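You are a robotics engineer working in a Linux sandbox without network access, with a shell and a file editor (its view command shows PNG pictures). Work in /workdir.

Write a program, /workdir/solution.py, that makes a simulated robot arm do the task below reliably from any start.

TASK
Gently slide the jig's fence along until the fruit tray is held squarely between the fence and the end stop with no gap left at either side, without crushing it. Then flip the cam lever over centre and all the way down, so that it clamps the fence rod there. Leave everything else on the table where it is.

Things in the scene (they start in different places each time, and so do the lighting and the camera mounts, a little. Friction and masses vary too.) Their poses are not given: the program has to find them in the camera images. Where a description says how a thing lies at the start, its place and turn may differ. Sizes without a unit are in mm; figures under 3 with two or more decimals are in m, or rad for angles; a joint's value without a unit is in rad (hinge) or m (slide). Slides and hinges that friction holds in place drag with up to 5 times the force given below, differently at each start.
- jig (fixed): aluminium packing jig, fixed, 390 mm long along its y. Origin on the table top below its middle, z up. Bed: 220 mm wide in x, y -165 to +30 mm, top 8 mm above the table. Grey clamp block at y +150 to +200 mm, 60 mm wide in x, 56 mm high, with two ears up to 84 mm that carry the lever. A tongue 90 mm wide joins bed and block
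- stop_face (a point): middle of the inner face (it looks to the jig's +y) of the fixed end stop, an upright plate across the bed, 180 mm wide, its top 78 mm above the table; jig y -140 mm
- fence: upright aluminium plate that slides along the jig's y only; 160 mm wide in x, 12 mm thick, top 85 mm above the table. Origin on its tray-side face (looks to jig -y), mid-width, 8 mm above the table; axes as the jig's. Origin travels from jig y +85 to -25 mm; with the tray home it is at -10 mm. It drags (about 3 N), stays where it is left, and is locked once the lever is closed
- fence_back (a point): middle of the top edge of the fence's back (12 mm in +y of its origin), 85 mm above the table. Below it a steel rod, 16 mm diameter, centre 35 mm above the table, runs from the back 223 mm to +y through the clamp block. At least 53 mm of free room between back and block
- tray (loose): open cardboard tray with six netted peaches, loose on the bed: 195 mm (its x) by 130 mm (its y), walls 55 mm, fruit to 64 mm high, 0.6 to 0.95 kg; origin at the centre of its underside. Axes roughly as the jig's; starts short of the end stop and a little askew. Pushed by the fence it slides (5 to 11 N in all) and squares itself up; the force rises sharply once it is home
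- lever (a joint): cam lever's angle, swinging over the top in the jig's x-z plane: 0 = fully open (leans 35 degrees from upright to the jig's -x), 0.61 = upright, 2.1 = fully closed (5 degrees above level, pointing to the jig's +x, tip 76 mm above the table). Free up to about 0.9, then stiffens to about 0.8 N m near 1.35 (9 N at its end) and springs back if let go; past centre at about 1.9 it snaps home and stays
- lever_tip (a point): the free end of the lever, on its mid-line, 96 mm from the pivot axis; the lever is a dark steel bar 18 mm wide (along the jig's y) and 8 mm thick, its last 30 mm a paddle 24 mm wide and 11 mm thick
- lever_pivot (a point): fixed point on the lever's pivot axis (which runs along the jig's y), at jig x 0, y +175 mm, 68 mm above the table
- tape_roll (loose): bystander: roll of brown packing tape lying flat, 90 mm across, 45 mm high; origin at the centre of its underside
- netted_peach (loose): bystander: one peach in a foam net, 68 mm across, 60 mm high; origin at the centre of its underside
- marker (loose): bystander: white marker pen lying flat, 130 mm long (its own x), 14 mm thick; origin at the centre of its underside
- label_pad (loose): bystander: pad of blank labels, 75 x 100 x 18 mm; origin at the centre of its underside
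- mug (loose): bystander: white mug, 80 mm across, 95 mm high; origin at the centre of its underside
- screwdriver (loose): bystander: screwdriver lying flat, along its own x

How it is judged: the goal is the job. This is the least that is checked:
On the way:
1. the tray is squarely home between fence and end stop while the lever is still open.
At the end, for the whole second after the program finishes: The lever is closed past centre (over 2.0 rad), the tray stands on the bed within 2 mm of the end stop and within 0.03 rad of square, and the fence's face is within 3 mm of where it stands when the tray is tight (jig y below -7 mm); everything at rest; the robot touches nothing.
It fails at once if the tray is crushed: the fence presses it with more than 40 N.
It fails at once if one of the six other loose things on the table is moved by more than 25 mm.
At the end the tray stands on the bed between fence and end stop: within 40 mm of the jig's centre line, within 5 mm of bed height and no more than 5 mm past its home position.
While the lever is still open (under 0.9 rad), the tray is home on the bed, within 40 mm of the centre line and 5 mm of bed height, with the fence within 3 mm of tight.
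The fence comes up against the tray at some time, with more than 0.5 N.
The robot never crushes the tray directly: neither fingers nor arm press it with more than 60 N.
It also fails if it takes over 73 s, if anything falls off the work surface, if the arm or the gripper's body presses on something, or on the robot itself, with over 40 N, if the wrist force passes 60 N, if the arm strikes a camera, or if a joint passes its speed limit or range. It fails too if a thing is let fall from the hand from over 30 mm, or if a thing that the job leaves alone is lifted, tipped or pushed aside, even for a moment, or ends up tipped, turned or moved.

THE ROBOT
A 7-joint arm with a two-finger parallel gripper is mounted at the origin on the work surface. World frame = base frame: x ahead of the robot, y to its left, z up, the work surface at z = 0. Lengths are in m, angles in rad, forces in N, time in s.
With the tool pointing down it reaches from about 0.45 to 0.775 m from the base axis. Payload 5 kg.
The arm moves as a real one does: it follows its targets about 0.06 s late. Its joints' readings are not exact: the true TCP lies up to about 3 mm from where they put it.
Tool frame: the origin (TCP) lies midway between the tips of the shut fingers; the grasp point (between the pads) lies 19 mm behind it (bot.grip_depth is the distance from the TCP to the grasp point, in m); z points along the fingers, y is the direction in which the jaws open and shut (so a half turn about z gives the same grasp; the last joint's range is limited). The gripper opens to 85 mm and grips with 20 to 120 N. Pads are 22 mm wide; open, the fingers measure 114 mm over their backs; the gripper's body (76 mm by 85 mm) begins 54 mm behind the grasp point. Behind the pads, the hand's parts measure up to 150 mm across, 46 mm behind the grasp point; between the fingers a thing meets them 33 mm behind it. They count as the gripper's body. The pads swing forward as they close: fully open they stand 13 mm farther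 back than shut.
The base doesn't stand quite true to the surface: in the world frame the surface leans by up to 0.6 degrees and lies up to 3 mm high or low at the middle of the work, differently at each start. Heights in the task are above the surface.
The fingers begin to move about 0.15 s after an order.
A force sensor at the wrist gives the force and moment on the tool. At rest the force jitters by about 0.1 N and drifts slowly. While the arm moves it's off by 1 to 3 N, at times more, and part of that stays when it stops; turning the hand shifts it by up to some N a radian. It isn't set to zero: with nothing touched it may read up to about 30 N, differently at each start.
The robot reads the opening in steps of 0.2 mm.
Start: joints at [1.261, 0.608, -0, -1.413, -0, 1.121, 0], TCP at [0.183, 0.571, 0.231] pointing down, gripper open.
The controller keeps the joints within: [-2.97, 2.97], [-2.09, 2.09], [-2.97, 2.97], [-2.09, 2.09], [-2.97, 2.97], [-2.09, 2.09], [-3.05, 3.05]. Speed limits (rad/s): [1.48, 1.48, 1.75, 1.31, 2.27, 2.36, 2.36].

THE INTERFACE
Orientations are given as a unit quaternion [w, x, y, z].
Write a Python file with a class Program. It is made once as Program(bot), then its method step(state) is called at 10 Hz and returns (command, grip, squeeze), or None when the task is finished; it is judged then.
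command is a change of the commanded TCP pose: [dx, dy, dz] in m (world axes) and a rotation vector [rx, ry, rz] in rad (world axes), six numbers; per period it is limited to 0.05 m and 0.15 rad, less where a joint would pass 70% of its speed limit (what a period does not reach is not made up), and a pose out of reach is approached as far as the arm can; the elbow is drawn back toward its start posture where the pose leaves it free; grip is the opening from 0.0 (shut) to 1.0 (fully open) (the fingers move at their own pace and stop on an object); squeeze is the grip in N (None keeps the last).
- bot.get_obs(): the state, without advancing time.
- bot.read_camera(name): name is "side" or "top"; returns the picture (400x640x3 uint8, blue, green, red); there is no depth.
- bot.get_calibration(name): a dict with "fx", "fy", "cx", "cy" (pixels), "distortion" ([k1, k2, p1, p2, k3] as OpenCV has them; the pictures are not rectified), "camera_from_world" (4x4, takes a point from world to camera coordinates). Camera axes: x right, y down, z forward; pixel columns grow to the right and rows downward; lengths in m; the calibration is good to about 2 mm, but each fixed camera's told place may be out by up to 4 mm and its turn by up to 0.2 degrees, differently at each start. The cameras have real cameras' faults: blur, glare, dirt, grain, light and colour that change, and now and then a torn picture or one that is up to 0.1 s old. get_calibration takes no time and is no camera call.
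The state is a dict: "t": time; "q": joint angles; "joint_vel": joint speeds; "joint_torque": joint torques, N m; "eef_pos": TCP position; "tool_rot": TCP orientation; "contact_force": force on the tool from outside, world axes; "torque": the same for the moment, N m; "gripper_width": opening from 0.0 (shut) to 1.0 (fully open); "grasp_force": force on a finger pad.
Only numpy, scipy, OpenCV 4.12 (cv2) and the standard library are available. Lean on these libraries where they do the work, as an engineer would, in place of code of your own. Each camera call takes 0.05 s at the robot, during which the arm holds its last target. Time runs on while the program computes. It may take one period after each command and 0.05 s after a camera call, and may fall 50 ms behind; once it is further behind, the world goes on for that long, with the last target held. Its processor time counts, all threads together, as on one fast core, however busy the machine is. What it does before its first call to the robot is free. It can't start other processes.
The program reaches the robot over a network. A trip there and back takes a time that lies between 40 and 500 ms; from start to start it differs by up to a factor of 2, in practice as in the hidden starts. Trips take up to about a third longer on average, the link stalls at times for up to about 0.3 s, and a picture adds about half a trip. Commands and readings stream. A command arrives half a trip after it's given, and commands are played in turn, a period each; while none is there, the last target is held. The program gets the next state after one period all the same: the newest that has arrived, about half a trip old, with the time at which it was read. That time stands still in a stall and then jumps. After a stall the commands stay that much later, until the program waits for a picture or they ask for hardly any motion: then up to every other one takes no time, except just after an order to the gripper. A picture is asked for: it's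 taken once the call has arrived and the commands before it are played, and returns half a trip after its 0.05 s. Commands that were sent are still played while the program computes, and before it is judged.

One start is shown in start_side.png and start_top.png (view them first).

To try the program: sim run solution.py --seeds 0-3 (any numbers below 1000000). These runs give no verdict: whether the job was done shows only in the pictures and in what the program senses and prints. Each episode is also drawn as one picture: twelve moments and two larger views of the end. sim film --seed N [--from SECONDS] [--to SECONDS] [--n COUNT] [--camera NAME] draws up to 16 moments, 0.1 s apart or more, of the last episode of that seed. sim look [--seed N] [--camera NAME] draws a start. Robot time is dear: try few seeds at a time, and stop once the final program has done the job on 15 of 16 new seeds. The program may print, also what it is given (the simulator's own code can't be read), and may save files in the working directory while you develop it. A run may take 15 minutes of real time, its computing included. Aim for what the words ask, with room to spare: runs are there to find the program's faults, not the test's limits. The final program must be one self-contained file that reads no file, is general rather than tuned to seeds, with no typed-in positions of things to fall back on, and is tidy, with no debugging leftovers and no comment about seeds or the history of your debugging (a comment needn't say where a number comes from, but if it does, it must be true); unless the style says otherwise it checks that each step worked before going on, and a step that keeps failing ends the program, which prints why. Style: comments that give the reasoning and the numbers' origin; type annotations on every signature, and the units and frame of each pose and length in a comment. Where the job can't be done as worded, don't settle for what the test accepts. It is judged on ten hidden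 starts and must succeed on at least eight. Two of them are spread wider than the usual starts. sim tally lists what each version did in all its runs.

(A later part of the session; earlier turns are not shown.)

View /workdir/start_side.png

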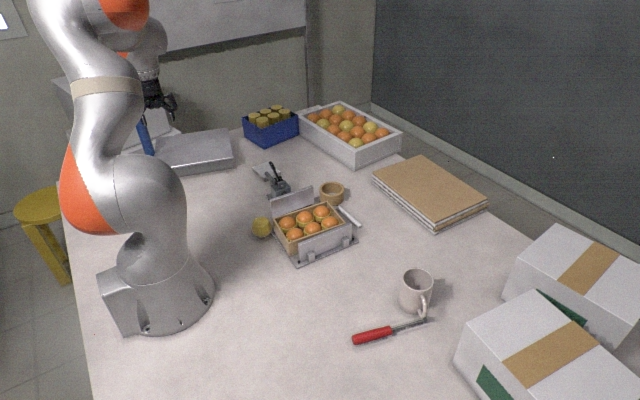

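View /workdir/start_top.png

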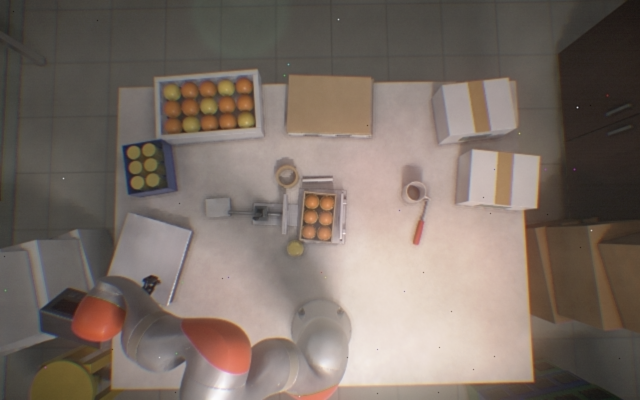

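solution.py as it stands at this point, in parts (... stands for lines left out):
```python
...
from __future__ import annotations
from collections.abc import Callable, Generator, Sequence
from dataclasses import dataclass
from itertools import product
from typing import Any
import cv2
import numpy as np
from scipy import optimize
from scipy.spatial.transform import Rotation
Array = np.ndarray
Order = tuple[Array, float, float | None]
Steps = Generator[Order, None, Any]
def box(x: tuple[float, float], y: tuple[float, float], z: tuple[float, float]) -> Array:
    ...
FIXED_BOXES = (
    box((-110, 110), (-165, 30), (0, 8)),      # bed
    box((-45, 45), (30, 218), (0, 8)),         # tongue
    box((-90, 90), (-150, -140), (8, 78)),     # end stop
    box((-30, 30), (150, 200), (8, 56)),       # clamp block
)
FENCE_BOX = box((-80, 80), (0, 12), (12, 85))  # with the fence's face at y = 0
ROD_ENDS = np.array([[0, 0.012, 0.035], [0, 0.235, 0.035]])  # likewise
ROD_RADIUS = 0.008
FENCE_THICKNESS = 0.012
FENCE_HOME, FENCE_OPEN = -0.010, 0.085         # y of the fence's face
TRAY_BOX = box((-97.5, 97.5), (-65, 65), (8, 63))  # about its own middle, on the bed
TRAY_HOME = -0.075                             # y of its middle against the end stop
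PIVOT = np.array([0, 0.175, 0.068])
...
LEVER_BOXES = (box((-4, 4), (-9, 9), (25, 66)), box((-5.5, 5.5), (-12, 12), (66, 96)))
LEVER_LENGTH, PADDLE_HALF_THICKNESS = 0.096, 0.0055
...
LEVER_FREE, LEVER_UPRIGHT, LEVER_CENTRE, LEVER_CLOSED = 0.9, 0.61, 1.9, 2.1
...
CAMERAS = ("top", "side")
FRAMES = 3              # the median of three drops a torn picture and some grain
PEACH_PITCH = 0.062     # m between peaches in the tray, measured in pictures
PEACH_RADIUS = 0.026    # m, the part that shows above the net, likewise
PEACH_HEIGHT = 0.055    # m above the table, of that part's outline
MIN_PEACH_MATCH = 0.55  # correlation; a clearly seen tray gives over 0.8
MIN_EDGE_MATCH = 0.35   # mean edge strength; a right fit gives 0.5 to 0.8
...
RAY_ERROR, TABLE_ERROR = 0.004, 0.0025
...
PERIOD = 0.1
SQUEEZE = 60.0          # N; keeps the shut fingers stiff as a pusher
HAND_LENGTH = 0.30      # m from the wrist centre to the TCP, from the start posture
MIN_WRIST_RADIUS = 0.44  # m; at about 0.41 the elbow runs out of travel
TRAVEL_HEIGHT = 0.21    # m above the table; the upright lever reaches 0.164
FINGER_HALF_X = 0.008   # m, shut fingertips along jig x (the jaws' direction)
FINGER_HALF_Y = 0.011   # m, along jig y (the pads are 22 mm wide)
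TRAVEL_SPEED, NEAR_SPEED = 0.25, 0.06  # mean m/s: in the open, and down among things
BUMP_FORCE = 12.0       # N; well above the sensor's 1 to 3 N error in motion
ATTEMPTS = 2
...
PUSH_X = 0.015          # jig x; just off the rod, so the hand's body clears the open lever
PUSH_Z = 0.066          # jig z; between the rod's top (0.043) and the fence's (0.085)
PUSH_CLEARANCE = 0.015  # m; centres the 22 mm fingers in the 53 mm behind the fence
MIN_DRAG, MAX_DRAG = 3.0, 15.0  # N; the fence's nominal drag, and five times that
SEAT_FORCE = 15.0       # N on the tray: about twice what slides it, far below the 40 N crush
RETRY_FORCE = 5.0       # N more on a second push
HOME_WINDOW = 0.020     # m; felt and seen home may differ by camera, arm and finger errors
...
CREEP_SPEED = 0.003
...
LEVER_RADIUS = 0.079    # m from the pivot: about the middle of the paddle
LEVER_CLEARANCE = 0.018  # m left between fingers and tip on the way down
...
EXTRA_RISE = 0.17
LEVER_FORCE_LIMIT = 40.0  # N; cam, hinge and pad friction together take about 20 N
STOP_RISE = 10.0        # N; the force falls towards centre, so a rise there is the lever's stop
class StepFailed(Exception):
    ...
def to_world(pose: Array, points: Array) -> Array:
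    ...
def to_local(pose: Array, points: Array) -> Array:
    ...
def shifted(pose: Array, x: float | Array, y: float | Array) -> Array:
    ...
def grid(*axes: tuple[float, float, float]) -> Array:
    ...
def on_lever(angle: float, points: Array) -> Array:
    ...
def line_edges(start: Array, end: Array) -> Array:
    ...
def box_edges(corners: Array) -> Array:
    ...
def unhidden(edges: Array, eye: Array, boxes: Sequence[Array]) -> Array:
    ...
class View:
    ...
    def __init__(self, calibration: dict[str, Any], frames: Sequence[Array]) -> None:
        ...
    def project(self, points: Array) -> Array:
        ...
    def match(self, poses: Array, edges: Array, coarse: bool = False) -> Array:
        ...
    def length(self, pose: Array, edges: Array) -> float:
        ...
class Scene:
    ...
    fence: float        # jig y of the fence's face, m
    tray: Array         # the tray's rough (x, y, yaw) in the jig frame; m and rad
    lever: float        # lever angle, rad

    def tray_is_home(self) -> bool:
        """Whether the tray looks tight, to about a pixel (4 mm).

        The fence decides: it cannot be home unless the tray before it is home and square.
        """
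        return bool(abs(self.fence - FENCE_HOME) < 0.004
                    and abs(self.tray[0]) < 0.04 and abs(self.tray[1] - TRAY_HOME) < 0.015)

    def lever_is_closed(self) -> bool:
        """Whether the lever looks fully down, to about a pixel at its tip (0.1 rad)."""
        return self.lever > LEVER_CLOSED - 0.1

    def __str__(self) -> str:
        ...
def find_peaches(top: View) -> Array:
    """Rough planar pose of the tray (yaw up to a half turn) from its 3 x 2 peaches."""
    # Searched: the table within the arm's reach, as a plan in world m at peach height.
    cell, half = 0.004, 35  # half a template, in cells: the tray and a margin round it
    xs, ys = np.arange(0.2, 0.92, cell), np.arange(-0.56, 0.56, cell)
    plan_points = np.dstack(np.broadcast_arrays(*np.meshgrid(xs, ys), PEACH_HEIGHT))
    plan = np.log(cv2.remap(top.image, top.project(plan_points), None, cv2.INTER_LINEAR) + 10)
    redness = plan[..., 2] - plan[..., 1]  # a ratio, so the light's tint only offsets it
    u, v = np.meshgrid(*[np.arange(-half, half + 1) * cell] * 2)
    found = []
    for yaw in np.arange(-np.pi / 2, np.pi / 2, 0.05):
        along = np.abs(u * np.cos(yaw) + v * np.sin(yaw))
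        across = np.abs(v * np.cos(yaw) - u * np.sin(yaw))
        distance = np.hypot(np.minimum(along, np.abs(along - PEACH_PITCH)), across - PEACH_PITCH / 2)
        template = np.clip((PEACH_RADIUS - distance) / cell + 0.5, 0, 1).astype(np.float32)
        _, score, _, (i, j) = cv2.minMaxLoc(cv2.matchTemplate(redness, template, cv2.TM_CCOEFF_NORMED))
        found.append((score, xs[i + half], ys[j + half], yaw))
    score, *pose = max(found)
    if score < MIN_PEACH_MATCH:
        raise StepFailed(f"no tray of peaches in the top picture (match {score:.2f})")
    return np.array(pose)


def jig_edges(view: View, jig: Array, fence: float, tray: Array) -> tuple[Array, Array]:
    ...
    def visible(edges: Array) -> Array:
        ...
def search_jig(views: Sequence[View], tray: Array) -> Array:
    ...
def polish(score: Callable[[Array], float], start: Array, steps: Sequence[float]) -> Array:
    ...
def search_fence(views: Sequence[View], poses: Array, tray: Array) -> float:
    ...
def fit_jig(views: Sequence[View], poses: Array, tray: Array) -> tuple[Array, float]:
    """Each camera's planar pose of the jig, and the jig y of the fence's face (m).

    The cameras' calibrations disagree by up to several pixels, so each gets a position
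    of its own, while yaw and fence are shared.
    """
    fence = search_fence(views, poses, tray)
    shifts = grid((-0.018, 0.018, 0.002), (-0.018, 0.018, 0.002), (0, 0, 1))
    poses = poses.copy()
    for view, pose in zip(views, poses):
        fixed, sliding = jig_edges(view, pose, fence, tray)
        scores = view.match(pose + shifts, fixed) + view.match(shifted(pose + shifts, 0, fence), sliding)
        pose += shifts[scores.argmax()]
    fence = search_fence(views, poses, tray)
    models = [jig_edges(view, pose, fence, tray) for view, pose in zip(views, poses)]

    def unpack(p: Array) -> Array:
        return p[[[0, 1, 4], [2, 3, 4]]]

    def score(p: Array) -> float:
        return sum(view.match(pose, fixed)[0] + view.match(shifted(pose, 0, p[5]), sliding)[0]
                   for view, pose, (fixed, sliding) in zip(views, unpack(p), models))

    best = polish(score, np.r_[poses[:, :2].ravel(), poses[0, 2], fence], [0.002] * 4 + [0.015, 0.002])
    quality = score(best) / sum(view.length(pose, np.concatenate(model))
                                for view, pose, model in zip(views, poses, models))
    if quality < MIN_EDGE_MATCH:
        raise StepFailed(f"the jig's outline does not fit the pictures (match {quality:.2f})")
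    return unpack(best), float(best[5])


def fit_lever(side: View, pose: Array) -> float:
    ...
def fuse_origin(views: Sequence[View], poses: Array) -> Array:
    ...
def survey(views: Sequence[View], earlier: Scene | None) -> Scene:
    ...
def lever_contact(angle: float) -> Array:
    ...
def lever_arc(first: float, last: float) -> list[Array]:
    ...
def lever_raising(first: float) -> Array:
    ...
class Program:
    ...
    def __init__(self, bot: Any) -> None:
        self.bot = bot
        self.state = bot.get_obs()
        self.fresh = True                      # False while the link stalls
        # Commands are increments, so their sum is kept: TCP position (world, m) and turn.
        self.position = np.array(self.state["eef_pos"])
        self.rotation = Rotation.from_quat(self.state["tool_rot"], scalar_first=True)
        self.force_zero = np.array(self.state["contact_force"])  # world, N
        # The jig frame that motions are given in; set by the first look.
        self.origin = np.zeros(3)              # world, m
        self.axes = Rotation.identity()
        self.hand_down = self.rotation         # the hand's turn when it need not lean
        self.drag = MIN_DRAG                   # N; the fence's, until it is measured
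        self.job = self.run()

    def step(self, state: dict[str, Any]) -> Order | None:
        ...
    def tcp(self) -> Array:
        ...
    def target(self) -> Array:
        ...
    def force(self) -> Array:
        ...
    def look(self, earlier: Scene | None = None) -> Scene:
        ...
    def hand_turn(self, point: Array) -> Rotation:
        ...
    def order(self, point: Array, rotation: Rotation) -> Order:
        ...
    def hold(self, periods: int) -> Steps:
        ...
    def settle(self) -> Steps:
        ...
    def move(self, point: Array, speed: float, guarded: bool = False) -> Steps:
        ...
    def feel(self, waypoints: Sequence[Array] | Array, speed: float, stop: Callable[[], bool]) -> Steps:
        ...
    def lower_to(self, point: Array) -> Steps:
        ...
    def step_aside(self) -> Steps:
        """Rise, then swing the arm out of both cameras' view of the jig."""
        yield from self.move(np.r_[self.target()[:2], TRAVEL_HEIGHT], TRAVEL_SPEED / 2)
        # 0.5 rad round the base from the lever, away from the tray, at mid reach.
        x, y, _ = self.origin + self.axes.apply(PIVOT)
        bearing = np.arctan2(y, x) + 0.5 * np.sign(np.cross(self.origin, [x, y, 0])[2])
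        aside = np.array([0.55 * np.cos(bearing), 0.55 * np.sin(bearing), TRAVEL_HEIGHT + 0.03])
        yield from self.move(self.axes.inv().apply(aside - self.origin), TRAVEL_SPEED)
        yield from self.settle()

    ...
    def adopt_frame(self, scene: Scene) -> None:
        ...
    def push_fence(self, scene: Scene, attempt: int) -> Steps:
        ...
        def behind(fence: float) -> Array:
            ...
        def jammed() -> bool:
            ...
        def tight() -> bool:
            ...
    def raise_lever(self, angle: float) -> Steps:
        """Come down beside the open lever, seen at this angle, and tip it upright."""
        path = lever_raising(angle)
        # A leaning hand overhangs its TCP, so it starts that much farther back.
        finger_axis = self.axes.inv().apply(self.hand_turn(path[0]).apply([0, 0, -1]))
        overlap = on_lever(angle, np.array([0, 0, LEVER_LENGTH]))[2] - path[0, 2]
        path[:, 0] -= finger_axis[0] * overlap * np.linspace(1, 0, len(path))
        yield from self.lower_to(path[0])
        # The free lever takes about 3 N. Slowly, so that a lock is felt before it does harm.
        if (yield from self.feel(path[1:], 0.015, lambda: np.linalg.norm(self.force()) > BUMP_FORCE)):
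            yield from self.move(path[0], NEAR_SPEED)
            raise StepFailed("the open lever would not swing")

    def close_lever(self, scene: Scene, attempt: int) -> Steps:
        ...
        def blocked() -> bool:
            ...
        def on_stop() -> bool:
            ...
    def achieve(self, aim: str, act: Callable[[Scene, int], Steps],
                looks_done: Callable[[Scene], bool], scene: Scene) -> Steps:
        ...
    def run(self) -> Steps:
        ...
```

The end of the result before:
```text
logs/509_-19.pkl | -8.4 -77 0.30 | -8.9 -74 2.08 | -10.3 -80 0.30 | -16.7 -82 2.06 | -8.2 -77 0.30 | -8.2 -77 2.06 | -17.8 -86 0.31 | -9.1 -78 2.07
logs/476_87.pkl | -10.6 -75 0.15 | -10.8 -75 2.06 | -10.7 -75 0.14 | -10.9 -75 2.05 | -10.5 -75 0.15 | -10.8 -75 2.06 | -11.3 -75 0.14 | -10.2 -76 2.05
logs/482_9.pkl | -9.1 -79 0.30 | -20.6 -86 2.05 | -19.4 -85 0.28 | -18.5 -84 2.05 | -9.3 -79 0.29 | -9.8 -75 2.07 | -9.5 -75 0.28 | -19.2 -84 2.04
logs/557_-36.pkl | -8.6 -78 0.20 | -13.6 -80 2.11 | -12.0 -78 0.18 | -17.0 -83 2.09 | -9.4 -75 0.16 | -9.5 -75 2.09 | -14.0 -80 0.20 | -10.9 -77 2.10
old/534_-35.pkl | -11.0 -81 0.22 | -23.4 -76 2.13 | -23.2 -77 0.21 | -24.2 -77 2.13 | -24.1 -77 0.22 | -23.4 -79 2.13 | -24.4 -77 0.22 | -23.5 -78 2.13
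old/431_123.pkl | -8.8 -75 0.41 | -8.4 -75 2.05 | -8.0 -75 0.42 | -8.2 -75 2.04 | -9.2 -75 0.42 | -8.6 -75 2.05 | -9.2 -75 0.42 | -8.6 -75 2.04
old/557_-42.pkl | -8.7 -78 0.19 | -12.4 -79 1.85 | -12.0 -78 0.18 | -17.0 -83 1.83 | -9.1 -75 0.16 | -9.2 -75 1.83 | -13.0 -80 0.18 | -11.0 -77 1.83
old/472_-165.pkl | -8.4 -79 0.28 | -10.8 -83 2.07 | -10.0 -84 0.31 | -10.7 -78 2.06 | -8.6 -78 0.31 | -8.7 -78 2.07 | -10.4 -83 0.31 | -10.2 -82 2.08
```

```bash
cd /workdir; python3 - <<'E'
s=open('solution.py').read()
def rep(a,b):
    global s
    assert s.count(a)==1,a
    s=s.replace(a,b)
rep('''        The fence decides: it cannot be home unless the tray before it is home and square.
        """
        return bool(abs(self.fence - FENCE_HOME) < 0.004
                    and abs(self.tray[0]) < 0.04 and abs(self.tray[1] - TRAY_HOME) < 0.015)''',
'''        The fence decides: it cannot be home unless the tray before it is home and square.
        Nor can it pass home with the tray there, so only a reading short of home is a gap.
        """
        on_bed = abs(self.tray[0]) < 0.04 and abs(self.tray[1] - TRAY_HOME) < 0.02
        return bool(on_bed and self.fence < FENCE_HOME + 0.004)''')
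rep('''        # 0.5 rad round the base from the lever, away from the tray, at mid reach.
        x, y, _ = self.origin + self.axes.apply(PIVOT)
        bearing = np.arctan2(y, x) + 0.5 * np.sign(np.cross(self.origin, [x, y, 0])[2])
''','''        # 0.5 rad round the base from the lever, away from the tray, at mid reach (0.55 m);
        # no farther round than the arm began, since the space beyond is not known to be free.
        x, y, _ = self.origin + self.axes.apply(PIVOT)
        bearing = np.arctan2(y, x) + 0.5 * np.sign(np.cross(self.origin, [x, y, 0])[2])
        bearing = min(bearing, self.start_bearing)
''')
rep('''        self.force_zero = np.array(self.state["contact_force"])  # world, N
''','''        self.start_bearing = np.arctan2(self.position[1], self.position[0])  # about the base, rad
        self.force_zero = np.array(self.state["contact_force"])  # world, N
''')
rep("# The free lever takes about 3 N.","# The free lever takes 2 to 3 N.")
open('solution.py','w').write(s)
t=s.replace("    if score < MIN_PEACH","    Q.append(score)\n    if score < MIN_PEACH").replace("    if quality <","    Q.append(quality)\n    if quality <")+"\nQ=[]\n"
open('q.py','w').write(t)
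E
python3 -c "
from q import *
import pickle,glob
for f in glob.glob('data/*'):
    d=pickle.load(open(f,'rb'));survey([View(d['cal'][n],d[n][:3]) for n in CAMERAS],None)
a=np.reshape(Q,(-1,2));print(a.min(0),a.max(0))"; cat solution.py; awk 'length>105' solution.py
```

```text
[0.78084302 0.55647033] [0.87960321 0.77500159]
"""Slide a packing jig's fence up to a fruit tray, then close the cam lever.

1. Find the tray by its six peaches, then fit the jig's edges in both cameras.
2. Push the fence's back with the shut fingertips until the force rises sharply.
3. Step aside and check in the pictures that tray and fence are home.
4. Lead the lever round its arc with the fingertips until it rests on its stop.
5. Step aside and check in the pictures that the lever is closed.

Units are m, rad, N and s. "World" is the robot's base frame and "jig" the jig's
frame as the task gives it. A planar pose is (x, y, yaw) in the world.
"""
from __future__ import annotations

from collections.abc import Callable, Generator, Sequence
from dataclasses import dataclass
from itertools import product
from typing import Any

import cv2
import numpy as np
from scipy import optimize
from scipy.spatial.transform import Rotation

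Array = np.ndarray
Order = tuple[Array, float, float | None]
Steps = Generator[Order, None, Any]


def box(x: tuple[float, float], y: tuple[float, float], z: tuple[float, float]) -> Array:
    """Lowest and highest corner of a box, in m, from its extents in mm."""
    return np.array([x, y, z]).T / 1000


# ---- The jig (jig frame, m). From the task's text, except the tongue's far end, the
# ---- end stop's thickness and the fence's lower edge, which were measured in pictures.
FIXED_BOXES = (
    box((-110, 110), (-165, 30), (0, 8)),      # bed
    box((-45, 45), (30, 218), (0, 8)),         # tongue
    box((-90, 90), (-150, -140), (8, 78)),     # end stop
    box((-30, 30), (150, 200), (8, 56)),       # clamp block
)
FENCE_BOX = box((-80, 80), (0, 12), (12, 85))  # with the fence's face at y = 0
ROD_ENDS = np.array([[0, 0.012, 0.035], [0, 0.235, 0.035]])  # likewise
ROD_RADIUS = 0.008
FENCE_THICKNESS = 0.012
FENCE_HOME, FENCE_OPEN = -0.010, 0.085         # y of the fence's face
TRAY_BOX = box((-97.5, 97.5), (-65, 65), (8, 63))  # about its own middle, on the bed
TRAY_HOME = -0.075                             # y of its middle against the end stop
PIVOT = np.array([0, 0.175, 0.068])
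# Bar and paddle, about the pivot with the lever upright.
LEVER_BOXES = (box((-4, 4), (-9, 9), (25, 66)), box((-5.5, 5.5), (-12, 12), (66, 96)))
LEVER_LENGTH, PADDLE_HALF_THICKNESS = 0.096, 0.0055
# Lever angles, rad.
LEVER_FREE, LEVER_UPRIGHT, LEVER_CENTRE, LEVER_CLOSED = 0.9, 0.61, 1.9, 2.1

# ---- Seeing
CAMERAS = ("top", "side")
FRAMES = 3              # the median of three drops a torn picture and some grain
PEACH_PITCH = 0.062     # m between peaches in the tray, measured in pictures
PEACH_RADIUS = 0.026    # m, the part that shows above the net, likewise
PEACH_HEIGHT = 0.055    # m above the table, of that part's outline
MIN_PEACH_MATCH = 0.55  # correlation; a clearly seen tray gives over 0.8
MIN_EDGE_MATCH = 0.35   # mean edge strength; a right fit gives 0.5 to 0.8
# Standard errors, m: a camera's 4 mm and 0.2 degrees at the jig; the table's 3 mm and lean.
RAY_ERROR, TABLE_ERROR = 0.004, 0.0025

# ---- Moving
PERIOD = 0.1
SQUEEZE = 60.0          # N; keeps the shut fingers stiff as a pusher
HAND_LENGTH = 0.30      # m from the wrist centre to the TCP, from the start posture
MIN_WRIST_RADIUS = 0.44  # m; at about 0.41 the elbow runs out of travel
TRAVEL_HEIGHT = 0.21    # m above the table; the upright lever reaches 0.164
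FINGER_HALF_X = 0.008   # m, shut fingertips along jig x (the jaws' direction)
FINGER_HALF_Y = 0.011   # m, along jig y (the pads are 22 mm wide)
TRAVEL_SPEED, NEAR_SPEED = 0.25, 0.06  # mean m/s: in the open, and down among things
BUMP_FORCE = 12.0       # N; well above the sensor's 1 to 3 N error in motion
ATTEMPTS = 2

# ---- Pushing the fence
PUSH_X = 0.015          # jig x; just off the rod, so the hand's body clears the open lever
PUSH_Z = 0.066          # jig z; between the rod's top (0.043) and the fence's (0.085)
PUSH_CLEARANCE = 0.015  # m; centres the 22 mm fingers in the 53 mm behind the fence
MIN_DRAG, MAX_DRAG = 3.0, 15.0  # N; the fence's nominal drag, and five times that
SEAT_FORCE = 15.0       # N on the tray: about twice what slides it, far below the 40 N crush
RETRY_FORCE = 5.0       # N more on a second push
HOME_WINDOW = 0.020     # m; felt and seen home may differ by camera, arm and finger errors
# The arm is about 10 N/mm stiff and a stop takes effect some 0.2 s late, so creeping at
# this speed (m/s) overshoots a force threshold by about 6 N.
CREEP_SPEED = 0.003

# ---- Closing the lever
LEVER_RADIUS = 0.079    # m from the pivot: about the middle of the paddle
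LEVER_CLEARANCE = 0.018  # m left between fingers and tip on the way down
# The open lever leans towards the fingers. If its tip slid up them, friction or a ledge
# would load it along its length and lock it. So the fingers rise faster than the tip, by
# this slope: about twice the mismatch that an 8 mm error in jig x causes.
EXTRA_RISE = 0.17
LEVER_FORCE_LIMIT = 40.0  # N; cam, hinge and pad friction together take about 20 N
STOP_RISE = 10.0        # N; the force falls towards centre, so a rise there is the lever's stop


class StepFailed(Exception):
    """A step did not work; the message says why."""


# ================================ Geometry ================================

def to_world(pose: Array, points: Array) -> Array:
    """Points (n, 3) given in planar pose(s) (..., 3), as world points (..., n, 3), m."""
    x, y, yaw = np.moveaxis(np.asarray(pose)[..., None, :], -1, 0)
    cos, sin = np.cos(yaw), np.sin(yaw)
    px, py, pz = points.T
    return np.stack(np.broadcast_arrays(x + cos * px - sin * py, y + sin * px + cos * py, pz), -1)


def to_local(pose: Array, points: Array) -> Array:
    """World points (..., 3) in the frame of one planar pose, m."""
    return Rotation.from_euler("z", -pose[2]).apply(points - [pose[0], pose[1], 0])


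def shifted(pose: Array, x: float | Array, y: float | Array) -> Array:
    """Planar pose(s) moved by x and y (m) along their own axes."""
    cos, sin = np.cos(pose[..., 2]), np.sin(pose[..., 2])
    dx, dy = cos * x - sin * y, sin * x + cos * y
    return pose + np.stack([dx, dy, np.zeros_like(dx)], -1)


def grid(*axes: tuple[float, float, float]) -> Array:
    """All combinations (n, len(axes)) of values from (first, last, step) ranges."""
    values = [np.arange(first, last + step / 2, step) for first, last, step in axes]
    return np.stack(np.meshgrid(*values), -1).reshape(-1, len(axes))


def on_lever(angle: float, points: Array) -> Array:
    """Jig coordinates (m), at a lever angle, of points given about the upright lever's pivot."""
    return PIVOT + Rotation.from_euler("y", angle - LEVER_UPRIGHT).apply(points)


def line_edges(start: Array, end: Array) -> Array:
    """A line cut into pieces (n, 2, 3) of about 8 mm, which is two pixels."""
    knots = np.linspace(start, end, max(1, round(np.linalg.norm(end - start) / 0.008)) + 1)
    return np.stack([knots[:-1], knots[1:]], 1)


def box_edges(corners: Array) -> Array:
    """The twelve edges of a box, in pieces."""
    points = np.array(list(product(*corners.T)))
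    return np.concatenate([line_edges(a, b) for a, b in product(points, points)
                           if np.count_nonzero(b - a) == 1 and (b >= a).all()])


def unhidden(edges: Array, eye: Array, boxes: Sequence[Array]) -> Array:
    """Mask of the pieces that no box hides from the eye (all in one frame, m)."""
    middles = edges.mean(1)
    seen = np.ones(len(edges), bool)
    for corners in boxes:
        inner = corners + [[0.0005], [-0.0005]]  # so a box spares its own front edges
        crossings = (inner[:, None] - middles) / (eye - middles)
        seen &= np.maximum(crossings.min(0).max(1), 0) >= crossings.max(0).min(1)
    return seen


# ================================= Seeing =================================

class View:
    """One camera's rectified picture, and how well model edges agree with it."""

    def __init__(self, calibration: dict[str, Any], frames: Sequence[Array]) -> None:
        intrinsics = np.array([[calibration["fx"], 0, calibration["cx"]],
                               [0, calibration["fy"], calibration["cy"]], [0, 0, 1]])
        camera_from_world = np.asarray(calibration["camera_from_world"])
        self.projection = intrinsics @ camera_from_world[:3]
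        self.eye = np.linalg.inv(camera_from_world)[:3, 3]  # world, m
        raw = np.median(frames, 0).astype(np.float32)
        maps = cv2.initUndistortRectifyMap(intrinsics, np.asarray(calibration["distortion"]),
                                           None, intrinsics, raw.shape[1::-1], cv2.CV_32FC1)
        self.image = cv2.remap(raw, *maps, cv2.INTER_CUBIC).clip(0, 255)

        # Aluminium may be lighter or darker than the table, so only an edge's direction
        # counts: squaring the complex gradient drops its sign. The logarithm and the
        # division by local contrast let shaded edges weigh as much as glaring ones; the
        # small constants keep grain from being amplified.
        smooth = cv2.GaussianBlur(np.log(self.image + 20), (0, 0), 0.5)
        gradient = (cv2.Scharr(smooth, cv2.CV_32F, 1, 0)
                    + 1j * cv2.Scharr(smooth, cv2.CV_32F, 0, 1)) / 32
        energy = (np.abs(gradient) ** 2).mean(2)
        contrast = np.sqrt((energy + 0.01 ** 2) * (cv2.GaussianBlur(energy, (0, 0), 2.5) + 0.02 ** 2))
        field = (gradient ** 2).mean(2) / contrast
        self.sharp = np.dstack([field.real, field.imag]).astype(np.float32)
        self.soft = cv2.GaussianBlur(self.sharp, (0, 0), 0.8)  # for coarse search grids

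    def project(self, points: Array) -> Array:
        """Pixels (..., 2) of world points (..., 3), m."""
        pixels = points @ self.projection[:, :3].T + self.projection[:, 3]
        return (pixels[..., :2] / pixels[..., 2:]).astype(np.float32)

    def match(self, poses: Array, edges: Array, coarse: bool = False) -> Array:
        """Edge strength summed along the pieces, for each planar pose they are placed at."""
        start, end = (self.project(to_world(np.atleast_2d(poses), edges[:, i])) for i in (0, 1))
        normal = (start - end)[..., 1] + 1j * (end - start)[..., 0]
        normal = normal ** 2 / (np.abs(normal) + 1e-6)
        field = cv2.remap(self.soft if coarse else self.sharp, (start + end) / 2, None,
                          cv2.INTER_LINEAR)
        return (field[..., 0] * normal.real + field[..., 1] * normal.imag).sum(-1)

    def length(self, pose: Array, edges: Array) -> float:
        """Length in pixels of the pieces when placed at a planar pose."""
        start, end = (self.project(to_world(pose, edges[:, i])) for i in (0, 1))
        return float(np.linalg.norm(end - start, axis=1).sum())


@dataclass
class Scene:
    """What one look at the table found."""

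    view_poses: Array   # the jig's planar pose as each camera has it, (2, 3)
    origin: Array       # the jig's origin from both cameras together; world, m
    yaw: float          # the jig's turn about world z, rad
    fence: float        # jig y of the fence's face, m
    tray: Array         # the tray's rough (x, y, yaw) in the jig frame; m and rad
    lever: float        # lever angle, rad

    def tray_is_home(self) -> bool:
        """Whether the tray looks tight, to about a pixel (4 mm).

        The fence decides: it cannot be home unless the tray before it is home and square.
        Nor can it pass home with the tray there, so only a reading short of home is a gap.
        """
        on_bed = abs(self.tray[0]) < 0.04 and abs(self.tray[1] - TRAY_HOME) < 0.02
        return bool(on_bed and self.fence < FENCE_HOME + 0.004)

    def lever_is_closed(self) -> bool:
        """Whether the lever looks fully down, to about a pixel at its tip (0.1 rad)."""
        return self.lever > LEVER_CLOSED - 0.1

    def __str__(self) -> str:
        return (f"fence at {self.fence * 1000:.1f} mm, tray at {self.tray[1] * 1000:.0f} mm, "
                f"lever at {self.lever:.2f} rad")


def find_peaches(top: View) -> Array:
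    """Rough planar pose of the tray (yaw up to a half turn) from its 3 x 2 peaches."""
    # Searched: the table within the arm's reach, as a plan in world m at peach height.
    cell, half = 0.004, 35  # half a template, in cells: the tray and a margin round it
    xs, ys = np.arange(0.2, 0.92, cell), np.arange(-0.56, 0.56, cell)
    plan_points = np.dstack(np.broadcast_arrays(*np.meshgrid(xs, ys), PEACH_HEIGHT))
    plan = np.log(cv2.remap(top.image, top.project(plan_points), None, cv2.INTER_LINEAR) + 10)
    redness = plan[..., 2] - plan[..., 1]  # a ratio, so the light's tint only offsets it
    u, v = np.meshgrid(*[np.arange(-half, half + 1) * cell] * 2)
    found = []
    for yaw in np.arange(-np.pi / 2, np.pi / 2, 0.05):
        along = np.abs(u * np.cos(yaw) + v * np.sin(yaw))
        across = np.abs(v * np.cos(yaw) - u * np.sin(yaw))
        distance = np.hypot(np.minimum(along, np.abs(along - PEACH_PITCH)), across - PEACH_PITCH / 2)
        template = np.clip((PEACH_RADIUS - distance) / cell + 0.5, 0, 1).astype(np.float32)
        _, score, _, (i, j) = cv2.minMaxLoc(cv2.matchTemplate(redness, template, cv2.TM_CCOEFF_NORMED))
        found.append((score, xs[i + half], ys[j + half], yaw))
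    score, *pose = max(found)
    if score < MIN_PEACH_MATCH:
        raise StepFailed(f"no tray of peaches in the top picture (match {score:.2f})")
    return np.array(pose)


def jig_edges(view: View, jig: Array, fence: float, tray: Array) -> tuple[Array, Array]:
    """Visible pieces of the fixed parts (jig frame) and of fence and rod (face at y = 0).

    jig and tray are planar poses; fence is the jig y of the fence's face, m.
    """
    eye, slide = to_local(jig, view.eye), np.array([0, fence, 0])
    aside = np.cross([0, 1, 0], eye - ROD_ENDS[0])  # to the rod's outline from this eye
    aside *= ROD_RADIUS / np.linalg.norm(aside)
    fixed = np.concatenate([box_edges(corners) for corners in FIXED_BOXES])
    sliding = np.concatenate([box_edges(FENCE_BOX), line_edges(*(ROD_ENDS + aside)),
                              line_edges(*(ROD_ENDS - aside))]) + slide

    def visible(edges: Array) -> Array:
        by_tray = to_local(tray, to_world(jig, edges.reshape(-1, 3))).reshape(edges.shape)
        return edges[unhidden(edges, eye, [*FIXED_BOXES, FENCE_BOX + slide])
                     & unhidden(by_tray, to_local(tray, view.eye), [TRAY_BOX])]

    return visible(fixed), visible(sliding) - slide


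def search_jig(views: Sequence[View], tray: Array) -> Array:
    """Rough planar pose of the jig, among those that put the tray on its bed."""
    fences = np.arange(FENCE_HOME, FENCE_OPEN + 0.005, 0.003)
    x, y, turn = grid((-0.03, 0.03, 0.005), (TRAY_HOME, -0.02, 0.005), (-0.21, 0.21, 0.03)).T
    found = []
    for flip in (0, np.pi):  # the peaches do not tell which side the end stop is on
        poses = shifted(tray + np.outer(turn + flip, [0, 0, 1]), -x, -y)
        models = [jig_edges(view, poses.mean(0), FENCE_OPEN, tray) for view in views]
< truncated lines 293-384 >
...====

def lever_contact(angle: float) -> Array:
    """TCP (jig frame, m) that puts the fingertips' leading edge on the paddle at an angle."""
    return on_lever(angle, np.array([-PADDLE_HALF_THICKNESS, 0, LEVER_RADIUS])) - [FINGER_HALF_X, 0, 0]


def lever_arc(first: float, last: float) -> list[Array]:
    """TCP waypoints (jig frame, m) that lead the lever between two angles."""
    return [lever_contact(angle) for angle in np.linspace(first, last, 15)]


def lever_raising(first: float) -> Array:
    """TCP waypoints (jig frame, m) that tip the lever upright with the side of the fingers.

    They begin clear of a lever at the first angle and end at lever_contact(LEVER_UPRIGHT).
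    """
    corner = np.array([-PADDLE_HALF_THICKNESS, 0, LEVER_LENGTH])
    tips = np.array([on_lever(angle, corner) for angle in np.linspace(first, LEVER_UPRIGHT, 10)])
    path = tips - tips[-1] + lever_contact(LEVER_UPRIGHT)
    path[:, 2] -= EXTRA_RISE * (path[-1, 0] - path[:, 0])
    heading = path[1] - path[0]
    return np.vstack([path[0] - heading * LEVER_CLEARANCE / heading[0], path])


class Program:
    """The job is one generator, which yields an order each control period."""

    def __init__(self, bot: Any) -> None:
        self.bot = bot
        self.state = bot.get_obs()
        self.fresh = True                      # False while the link stalls
        # Commands are increments, so their sum is kept: TCP position (world, m) and turn.
        self.position = np.array(self.state["eef_pos"])
        self.rotation = Rotation.from_quat(self.state["tool_rot"], scalar_first=True)
        self.start_bearing = np.arctan2(self.position[1], self.position[0])  # about the base, rad
        self.force_zero = np.array(self.state["contact_force"])  # world, N
        # The jig frame that motions are given in; set by the first look.
        self.origin = np.zeros(3)              # world, m
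        self.axes = Rotation.identity()
        self.hand_down = self.rotation         # the hand's turn when it need not lean
        self.drag = MIN_DRAG                   # N; the fence's, until it is measured
        self.job = self.run()

    def step(self, state: dict[str, Any]) -> Order | None:
        """The next order, or None when the job is over."""
        self.fresh = state["t"] > self.state["t"]
        self.state = state
        return next(self.job, None)

    # ---- Sensing

    def tcp(self) -> Array:
        """Measured TCP position; jig frame, m."""
        return self.axes.inv().apply(self.state["eef_pos"] - self.origin)

    def target(self) -> Array:
        """Commanded TCP position; jig frame, m."""
        return self.axes.inv().apply(self.position - self.origin)

    def force(self) -> Array:
        """Force on the tool since the sensor was last zeroed; jig axes, N."""
        return self.axes.inv().apply(self.state["contact_force"] - self.force_zero)

    def look(self, earlier: Scene | None = None) -> Scene:
        """Survey the scene, with new pictures if the first ones will not do."""
        for attempt in range(1, ATTEMPTS + 1):
            views = [View(self.bot.get_calibration(name),
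                          [self.bot.read_camera(name) for _ in range(FRAMES)]) for name in CAMERAS]
            try:
                scene = survey(views, earlier)
            except StepFailed:
                if attempt == ATTEMPTS:
                    raise
            else:
                break
        print(f"Seen: {scene}")
        return scene

    # ---- Motion

    def hand_turn(self, point: Array) -> Rotation:
        """The hand's turn at a TCP point (jig frame, m).

        It points down, except near the base, where it leans to keep the wrist in reach.
        """
        x, y, _ = self.origin + self.axes.apply(point)
        radius = np.hypot(x, y)
        lean = np.arcsin(np.clip((MIN_WRIST_RADIUS - radius) / HAND_LENGTH, 0, 0.5))
        return Rotation.from_rotvec(lean * np.array([-y, x, 0]) / radius) * self.hand_down

    def order(self, point: Array, rotation: Rotation) -> Order:
        """The order that moves the target to a point (jig frame, m) and turn, fingers shut."""
        position = self.origin + self.axes.apply(point)
        change = np.r_[position - self.position, (rotation * self.rotation.inv()).as_rotvec()]
        self.position, self.rotation = position, rotation
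        return change, 0.0, SQUEEZE

    def hold(self, periods: int) -> Steps:
        """Keep the target until that many new readings have come."""
        while periods > 0:
            yield np.zeros(6), 0.0, SQUEEZE
            periods -= self.fresh

    def settle(self) -> Steps:
        """Wait in free space for the arm to arrive, then zero the force sensor."""
        for _ in range(15):
            yield from self.hold(1)
            miss = np.linalg.norm(self.tcp() - self.target())
            if miss < 0.001:
                break
        if miss > 0.005:
            raise StepFailed(f"the arm stopped {miss * 1000:.0f} mm from its target")
        yield from self.hold(2)
        self.force_zero = np.array(self.state["contact_force"])

    def move(self, point: Array, speed: float, guarded: bool = False) -> Steps:
        """Go straight to a point (jig frame, m) at a mean speed (m/s), easing in and out.

        A guarded move goes back to where it began, and fails, if it meets anything.
        """
        start, first_turn = self.target(), self.rotation
        turn = (self.hand_turn(point) * first_turn.inv()).as_rotvec()
        # Turning at a mean 0.6 rad/s keeps the peak well below the 1.5 rad/s allowed.
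        duration = max(np.linalg.norm(point - start) / speed, np.linalg.norm(turn) / 0.6, 0.3)
        for phase in np.linspace(0, np.pi, int(np.ceil(duration / PERIOD)) + 1)[1:]:
            if guarded and not self.fresh:
                yield from self.hold(1)
            if guarded and np.linalg.norm(self.force()) > BUMP_FORCE:
                where = np.round(self.tcp() * 1000)
                yield from self.move(start, speed)
                raise StepFailed(f"the hand met something at jig {where} mm")
            share = (1 - np.cos(phase)) / 2
            yield self.order(start + share * (point - start),
                             Rotation.from_rotvec(share * turn) * first_turn)

    def feel(self, waypoints: Sequence[Array] | Array, speed: float, stop: Callable[[], bool]) -> Steps:
        """Follow waypoints (jig frame, m) at a speed (m/s); return True as soon as stop() holds."""
        path = np.array([self.target(), *waypoints])
        run = np.r_[0, np.cumsum(np.linalg.norm(np.diff(path, axis=0), axis=1))]
        for distance in np.linspace(0, run[-1], int(np.ceil(run[-1] / speed / PERIOD)) + 1)[1:]:
            if not self.fresh:  # never advance blind
                yield from self.hold(1)
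            if stop():
                return True
            point = np.array([np.interp(distance, run, column) for column in path.T])
            yield self.order(point, self.hand_turn(point))
        return False

    def lower_to(self, point: Array) -> Steps:
        """Travel to above a point (jig frame, m) and come straight down to it."""
        yield from self.move(np.r_[point[:2], TRAVEL_HEIGHT], TRAVEL_SPEED)
        yield from self.settle()
        if self.state["gripper_width"] > 0.05:
            raise StepFailed("the fingers did not shut")
        yield from self.move(point, NEAR_SPEED, guarded=True)
        yield from self.settle()

    def step_aside(self) -> Steps:
        """Rise, then swing the arm out of both cameras' view of the jig."""
        yield from self.move(np.r_[self.target()[:2], TRAVEL_HEIGHT], TRAVEL_SPEED / 2)
        # 0.5 rad round the base from the lever, away from the tray, at mid reach (0.55 m);
        # no farther round than the arm began, since the space beyond is not known to be free.
        x, y, _ = self.origin + self.axes.apply(PIVOT)
        bearing = np.arctan2(y, x) + 0.5 * np.sign(np.cross(self.origin, [x, y, 0])[2])
        bearing = min(bearing, self.start_bearing)
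        aside = np.array([0.55 * np.cos(bearing), 0.55 * np.sin(bearing), TRAVEL_HEIGHT + 0.03])
        yield from self.move(self.axes.inv().apply(aside - self.origin), TRAVEL_SPEED)
        yield from self.settle()

    # ---- The job

    def adopt_frame(self, scene: Scene) -> None:
        """Work in the jig's frame from now on, with the jaws opening along its x."""
        self.origin, self.axes = scene.origin, Rotation.from_euler("z", scene.yaw)
        turns = [Rotation.from_euler("xz", [np.pi, scene.yaw + quarter])
                 for quarter in (np.pi / 2, -np.pi / 2)]
        self.hand_down = min(turns, key=lambda turn: (turn * self.rotation.inv()).magnitude())

    def push_fence(self, scene: Scene, attempt: int) -> Steps:
        """Push the fence until the tray is felt to be tight, then let go of it."""
        self.adopt_frame(scene)
        reach = FENCE_THICKNESS + FINGER_HALF_Y  # m from the fence's face to the pushing TCP
        drags: list[float] = []

        def behind(fence: float) -> Array:
            """TCP (jig frame, m) that touches the fence when its face is at this jig y."""
            return np.array([PUSH_X, fence + reach, PUSH_Z])

        def jammed() -> bool:
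            push = self.force()[1]
            if push > MIN_DRAG / 2:  # in touch with the fence
                drags.append(push)
            return push > MAX_DRAG + BUMP_FORCE

        def tight() -> bool:
            return self.force()[1] > self.drag + SEAT_FORCE + attempt * RETRY_FORCE

        yield from self.lower_to(behind(scene.fence + PUSH_CLEARANCE))

        # The fence's own drag never reaches the tray, so it is measured on the free run up
        # to the tray's nearest corner and added to the force aimed for.
        corner = scene.tray[1] + TRAY_BOX[1, 1] + TRAY_BOX[1, 0] * abs(np.sin(scene.tray[2]))
        creep_from = FENCE_HOME + HOME_WINDOW
        free_to = max(corner + 0.005, creep_from)
        stuck = scene.fence > free_to and (yield from self.feel([behind(free_to)], 0.025, jammed))
        seated = False
        if not stuck:
            if len(drags) >= 3:
                self.drag = min(float(np.median(drags)), MAX_DRAG)
            if self.target()[1] > behind(creep_from)[1]:
                yield from self.feel([behind(creep_from)], 0.012, tight)
            seated = yield from self.feel([behind(FENCE_HOME - HOME_WINDOW)], CREEP_SPEED, tight)
        yield from self.hold(3)
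        felt, push = self.tcp()[1] - reach, self.force()[1]
        print(f"Fence pushed to {felt * 1000:.1f} mm with {push:.1f} N, {self.drag:.1f} N of it drag")
        yield from self.move(self.target() + [0, 0.010, 0], NEAR_SPEED / 3)
        if not seated or abs(felt - FENCE_HOME) > HOME_WINDOW:
            raise StepFailed("the force did not rise where the tray should be home")
        # Touch gives jig y better than the cameras do, and the paddle is only 24 mm wide.
        self.origin = self.origin + self.axes.apply([0, felt - FENCE_HOME, 0])

    def raise_lever(self, angle: float) -> Steps:
        """Come down beside the open lever, seen at this angle, and tip it upright."""
        path = lever_raising(angle)
        # A leaning hand overhangs its TCP, so it starts that much farther back.
        finger_axis = self.axes.inv().apply(self.hand_turn(path[0]).apply([0, 0, -1]))
        overlap = on_lever(angle, np.array([0, 0, LEVER_LENGTH]))[2] - path[0, 2]
        path[:, 0] -= finger_axis[0] * overlap * np.linspace(1, 0, len(path))
        yield from self.lower_to(path[0])
        # The free lever takes 2 to 3 N. Slowly, so that a lock is felt before it does harm.
        if (yield from self.feel(path[1:], 0.015, lambda: np.linalg.norm(self.force()) > BUMP_FORCE)):
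            yield from self.move(path[0], NEAR_SPEED)
            raise StepFailed("the open lever would not swing")

    def close_lever(self, scene: Scene, attempt: int) -> Steps:
        """Lead the lever over centre and press it down until its stop is felt.

        Hinge friction can hold it short of closed, so its snap is not relied on.
        """
        if attempt and scene.lever > LEVER_FREE:
            # Left leaning over by an earlier try: start on the arc, 0.3 rad (24 mm) above it.
            angle = scene.lever - 0.3
            yield from self.lower_to(lever_contact(angle))
        else:
            angle = LEVER_UPRIGHT
            yield from self.raise_lever(min(scene.lever, LEVER_UPRIGHT - 0.1))
        least = np.inf  # N; the lowest downward push since centre

        def blocked() -> bool:
            return np.linalg.norm(self.force()) > LEVER_FORCE_LIMIT

        def on_stop() -> bool:
            nonlocal least
            least = min(least, self.force()[2])
            return self.force()[2] > least + STOP_RISE

        if (yield from self.feel(lever_arc(angle, LEVER_CENTRE), 0.03, blocked)):
            raise StepFailed(f"the lever resisted with over {LEVER_FORCE_LIMIT:.0f} N")
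        # Up to 0.2 rad (16 mm) past closed, to allow for errors in height.
        stopped = yield from self.feel(lever_arc(LEVER_CENTRE, LEVER_CLOSED + 0.2), CREEP_SPEED, on_stop)
        if not stopped:
            raise StepFailed("the lever's stop was not felt")
        print(f"Lever stopped with the fingertips {self.tcp()[2] * 1000:.1f} mm above the table")

    def achieve(self, aim: str, act: Callable[[Scene, int], Steps],
                looks_done: Callable[[Scene], bool], scene: Scene) -> Steps:
        """Act until both touch and pictures say that the aim is met; return the new scene."""
        for attempt in range(ATTEMPTS):
            trouble = None
            try:
                yield from act(scene, attempt)
            except StepFailed as failure:
                trouble = str(failure)
            yield from self.step_aside()
            scene = self.look(scene)
            if trouble is None and looks_done(scene):
                return scene
            trouble = trouble or "the pictures do not show it done"
            print(f"Try {attempt + 1} to {aim} failed: {trouble}")
        raise StepFailed(f"could not {aim}: {trouble}")

    def run(self) -> Steps:
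        """The whole job; a step that keeps failing ends it."""
        try:
            scene = self.look()
            scene = yield from self.achieve("seat the tray", self.push_fence, Scene.tray_is_home, scene)
            scene = yield from self.achieve("close the lever", self.close_lever, Scene.lever_is_closed, scene)
            if not scene.tray_is_home():
                raise StepFailed("the lever is closed, but the tray no longer looks tight")
            print("Done: the tray is tight and the lever closed")
        except StepFailed as failure:
            print(f"Stopped: {failure}")
            scene = yield from self.achieve("close the lever", self.close_lever, Scene.lever_is_closed, scene)
```

```bash
cd /workdir; python3 - <<'E'
s=open('solution.py').read()
def rep(a,b):
    global s
    assert s.count(a)==1,a
    s=s.replace(a,b)
rep("gives over 0.8","gives about 0.8")
rep("in the tray, measured in pictures","in the tray, estimated from pictures")
rep("# Bar and paddle, about the pivot with the lever upright.","# Bar (the part clear of the ears) and paddle, about the pivot with the lever upright.")
rep('''self.achieve("close the lever", self.close_lever, Scene.lever_is_closed, scene)''','''self.achieve("close the lever", self.close_lever,
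                                            Scene.lever_is_closed, scene)''')
open('solution.py','w').write(s)
E
sim run solution.py --seeds 200-203; sim run solution.py --seeds 204-207
```

```text
seed 200: ran (43.59 s, 0.84 s of it while the program computed)
  peaks (forces smoothed over 0.04 s; joint_speed as a share of its limit): {'wrist_N': 23.96, 'joint_speed': 0.45}
  printed:
    Seen: fence at 70.9 mm, tray at -52 mm, lever at 0.18 rad
    Fence pushed to -6.8 mm with 23.4 N, 3.3 N of it drag
    Seen: fence at -9.9 mm, tray at -73 mm, lever at 0.19 rad
    Lever stopped with the fingertips 78.0 mm above the table
    Seen: fence at -10.7 mm, tray at -73 mm, lever at 2.05 rad
    Done: the tray is tight and the lever closed
seed 201: ran (45.56 s, 0.8 s of it while the program computed)
  peaks (forces smoothed over 0.04 s; joint_speed as a share of its limit): {'wrist_N': 24.96, 'joint_speed': 0.46}
  printed:
    Seen: fence at 60.7 mm, tray at -44 mm, lever at 0.27 rad
    Fence pushed to -9.4 mm with 24.1 N, 3.3 N of it drag
    Seen: fence at -9.8 mm, tray at -73 mm, lever at 0.27 rad
    Lever stopped with the fingertips 77.5 mm above the table
    Seen: fence at -9.6 mm, tray at -73 mm, lever at 2.05 rad
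    Done: the tray is tight and the lever closed
seed 202: ran (46.48 s, 0.92 s of it while the program computed)
  peaks (forces smoothed over 0.04 s; joint_speed as a share of its limit): {'wrist_N': 25.63, 'joint_speed': 0.46}
  printed:
    Seen: fence at 77.2 mm, tray at -46 mm, lever at 0.19 rad
    Fence pushed to -8.2 mm with 25.3 N, 3.2 N of it drag
    Seen: fence at -9.0 mm, tray at -74 mm, lever at 0.20 rad
    Lever stopped with the fingertips 76.5 mm above the table
    Seen: fence at -9.4 mm, tray at -74 mm, lever at 2.07 rad
    Done: the tray is tight and the lever closed
seed 203: ran (46.52 s, 0.85 s of it while the program computed)
  peaks (forces smoothed over 0.04 s; joint_speed as a share of its limit): {'wrist_N': 23.04, 'joint_speed': 0.45}
  printed:
    Seen: fence at 78.3 mm, tray at -49 mm, lever at 0.36 rad
    Fence pushed to -12.7 mm with 22.8 N, 3.1 N of it drag
    Seen: fence at -7.6 mm, tray at -74 mm, lever at 0.35 rad
    Lever stopped with the fingertips 78.8 mm above the table
    Seen: fence at -8.1 mm, tray at -74 mm, lever at 2.08 rad
    Done: the tray is tight and the lever closed
seed 200 drawn, picture: /workdir/pics/film_37_200.png
seed 201 drawn, picture: /workdir/pics/film_37_201.png
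seed 202 drawn, picture: /workdir/pics/film_37_202.png
seed 203 drawn, picture: /workdir/pics/film_37_203.png
4 run
seed 204: ran (58.88 s, 1.17 s of it while the program computed)
  peaks (forces smoothed over 0.04 s; joint_speed as a share of its limit): {'wrist_N': 26.22, 'joint_speed': 0.44}
  printed:
    Seen: fence at 87.9 mm, tray at -53 mm, lever at 0.10 rad
    Fence pushed to -4.1 mm with 23.1 N, 2.9 N of it drag
    Seen: fence at -6.1 mm, tray at -70 mm, lever at 0.11 rad
    Lever stopped with the fingertips 81.4 mm above the table
    Seen: fence at -6.5 mm, tray at -70 mm, lever at 1.98 rad
    Try 1 to close the lever failed: the pictures do not show it done
    Lever stopped with the fingertips 81.5 mm above the table
    Seen: fence at -6.3 mm, tray at -70 mm, lever at 1.98 rad
    Try 2 to close the lever failed: the pictures do not show it done
    Stopped: could not close the lever: the pictures do not show it done
seed 205: ran (41.37 s, 1.02 s of it while the program computed)
  peaks (forces smoothed over 0.04 s; joint_speed as a share of its limit): {'wrist_N': 32.24, 'joint_speed': 0.47}
  printed:
    Seen: fence at 73.7 mm, tray at -60 mm, lever at 0.06 rad
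    Fence pushed to -12.3 mm with 23.5 N, 3.2 N of it drag
    Seen: fence at -9.5 mm, tray at -76 mm, lever at 0.04 rad
    Seen: fence at -9.4 mm, tray at -76 mm, lever at 0.03 rad
    Try 1 to close the lever failed: the open lever would not swing
    Seen: fence at -9.3 mm, tray at -76 mm, lever at 0.02 rad
    Try 2 to close the lever failed: the open lever would not swing
    Stopped: could not close the lever: the open lever would not swing
seed 206: ran (46.88 s, 0.96 s of it while the program computed)
  peaks (forces smoothed over 0.04 s; joint_speed as a share of its limit): {'wrist_N': 21.9, 'joint_speed': 0.47}
  printed:
    Seen: fence at 57.8 mm, tray at -45 mm, lever at 0.04 rad
    Fence pushed to -9.2 mm with 22.1 N, 3.3 N of it drag
    Seen: fence at -10.5 mm, tray at -78 mm, lever at 0.07 rad
    Lever stopped with the fingertips 76.7 mm above the table
    Seen: fence at -10.5 mm, tray at -74 mm, lever at 2.08 rad
    Done: the tray is tight and the lever closed
seed 207: ran (45.61 s, 0.85 s of it while the program computed)
  peaks (forces smoothed over 0.04 s; joint_speed as a share of its limit): {'wrist_N': 26.11, 'joint_speed': 0.46}
  printed:
    Seen: fence at 58.9 mm, tray at -52 mm, lever at 0.21 rad
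    Fence pushed to -10.7 mm with 26.0 N, 3.4 N of it drag
    Seen: fence at -11.8 mm, tray at -72 mm, lever at 0.21 rad
    Lever stopped with the fingertips 79.2 mm above the table
    Seen: fence at -11.9 mm, tray at -72 mm, lever at 2.08 rad
    Done: the tray is tight and the lever closed
seed 204 drawn, picture: /workdir/pics/film_41_204.png
seed 205 drawn, picture: /workdir/pics/film_41_205.png
seed 206 drawn, picture: /workdir/pics/film_41_206.png
seed 207 drawn, picture: /workdir/pics/film_41_207.png
4 run
```

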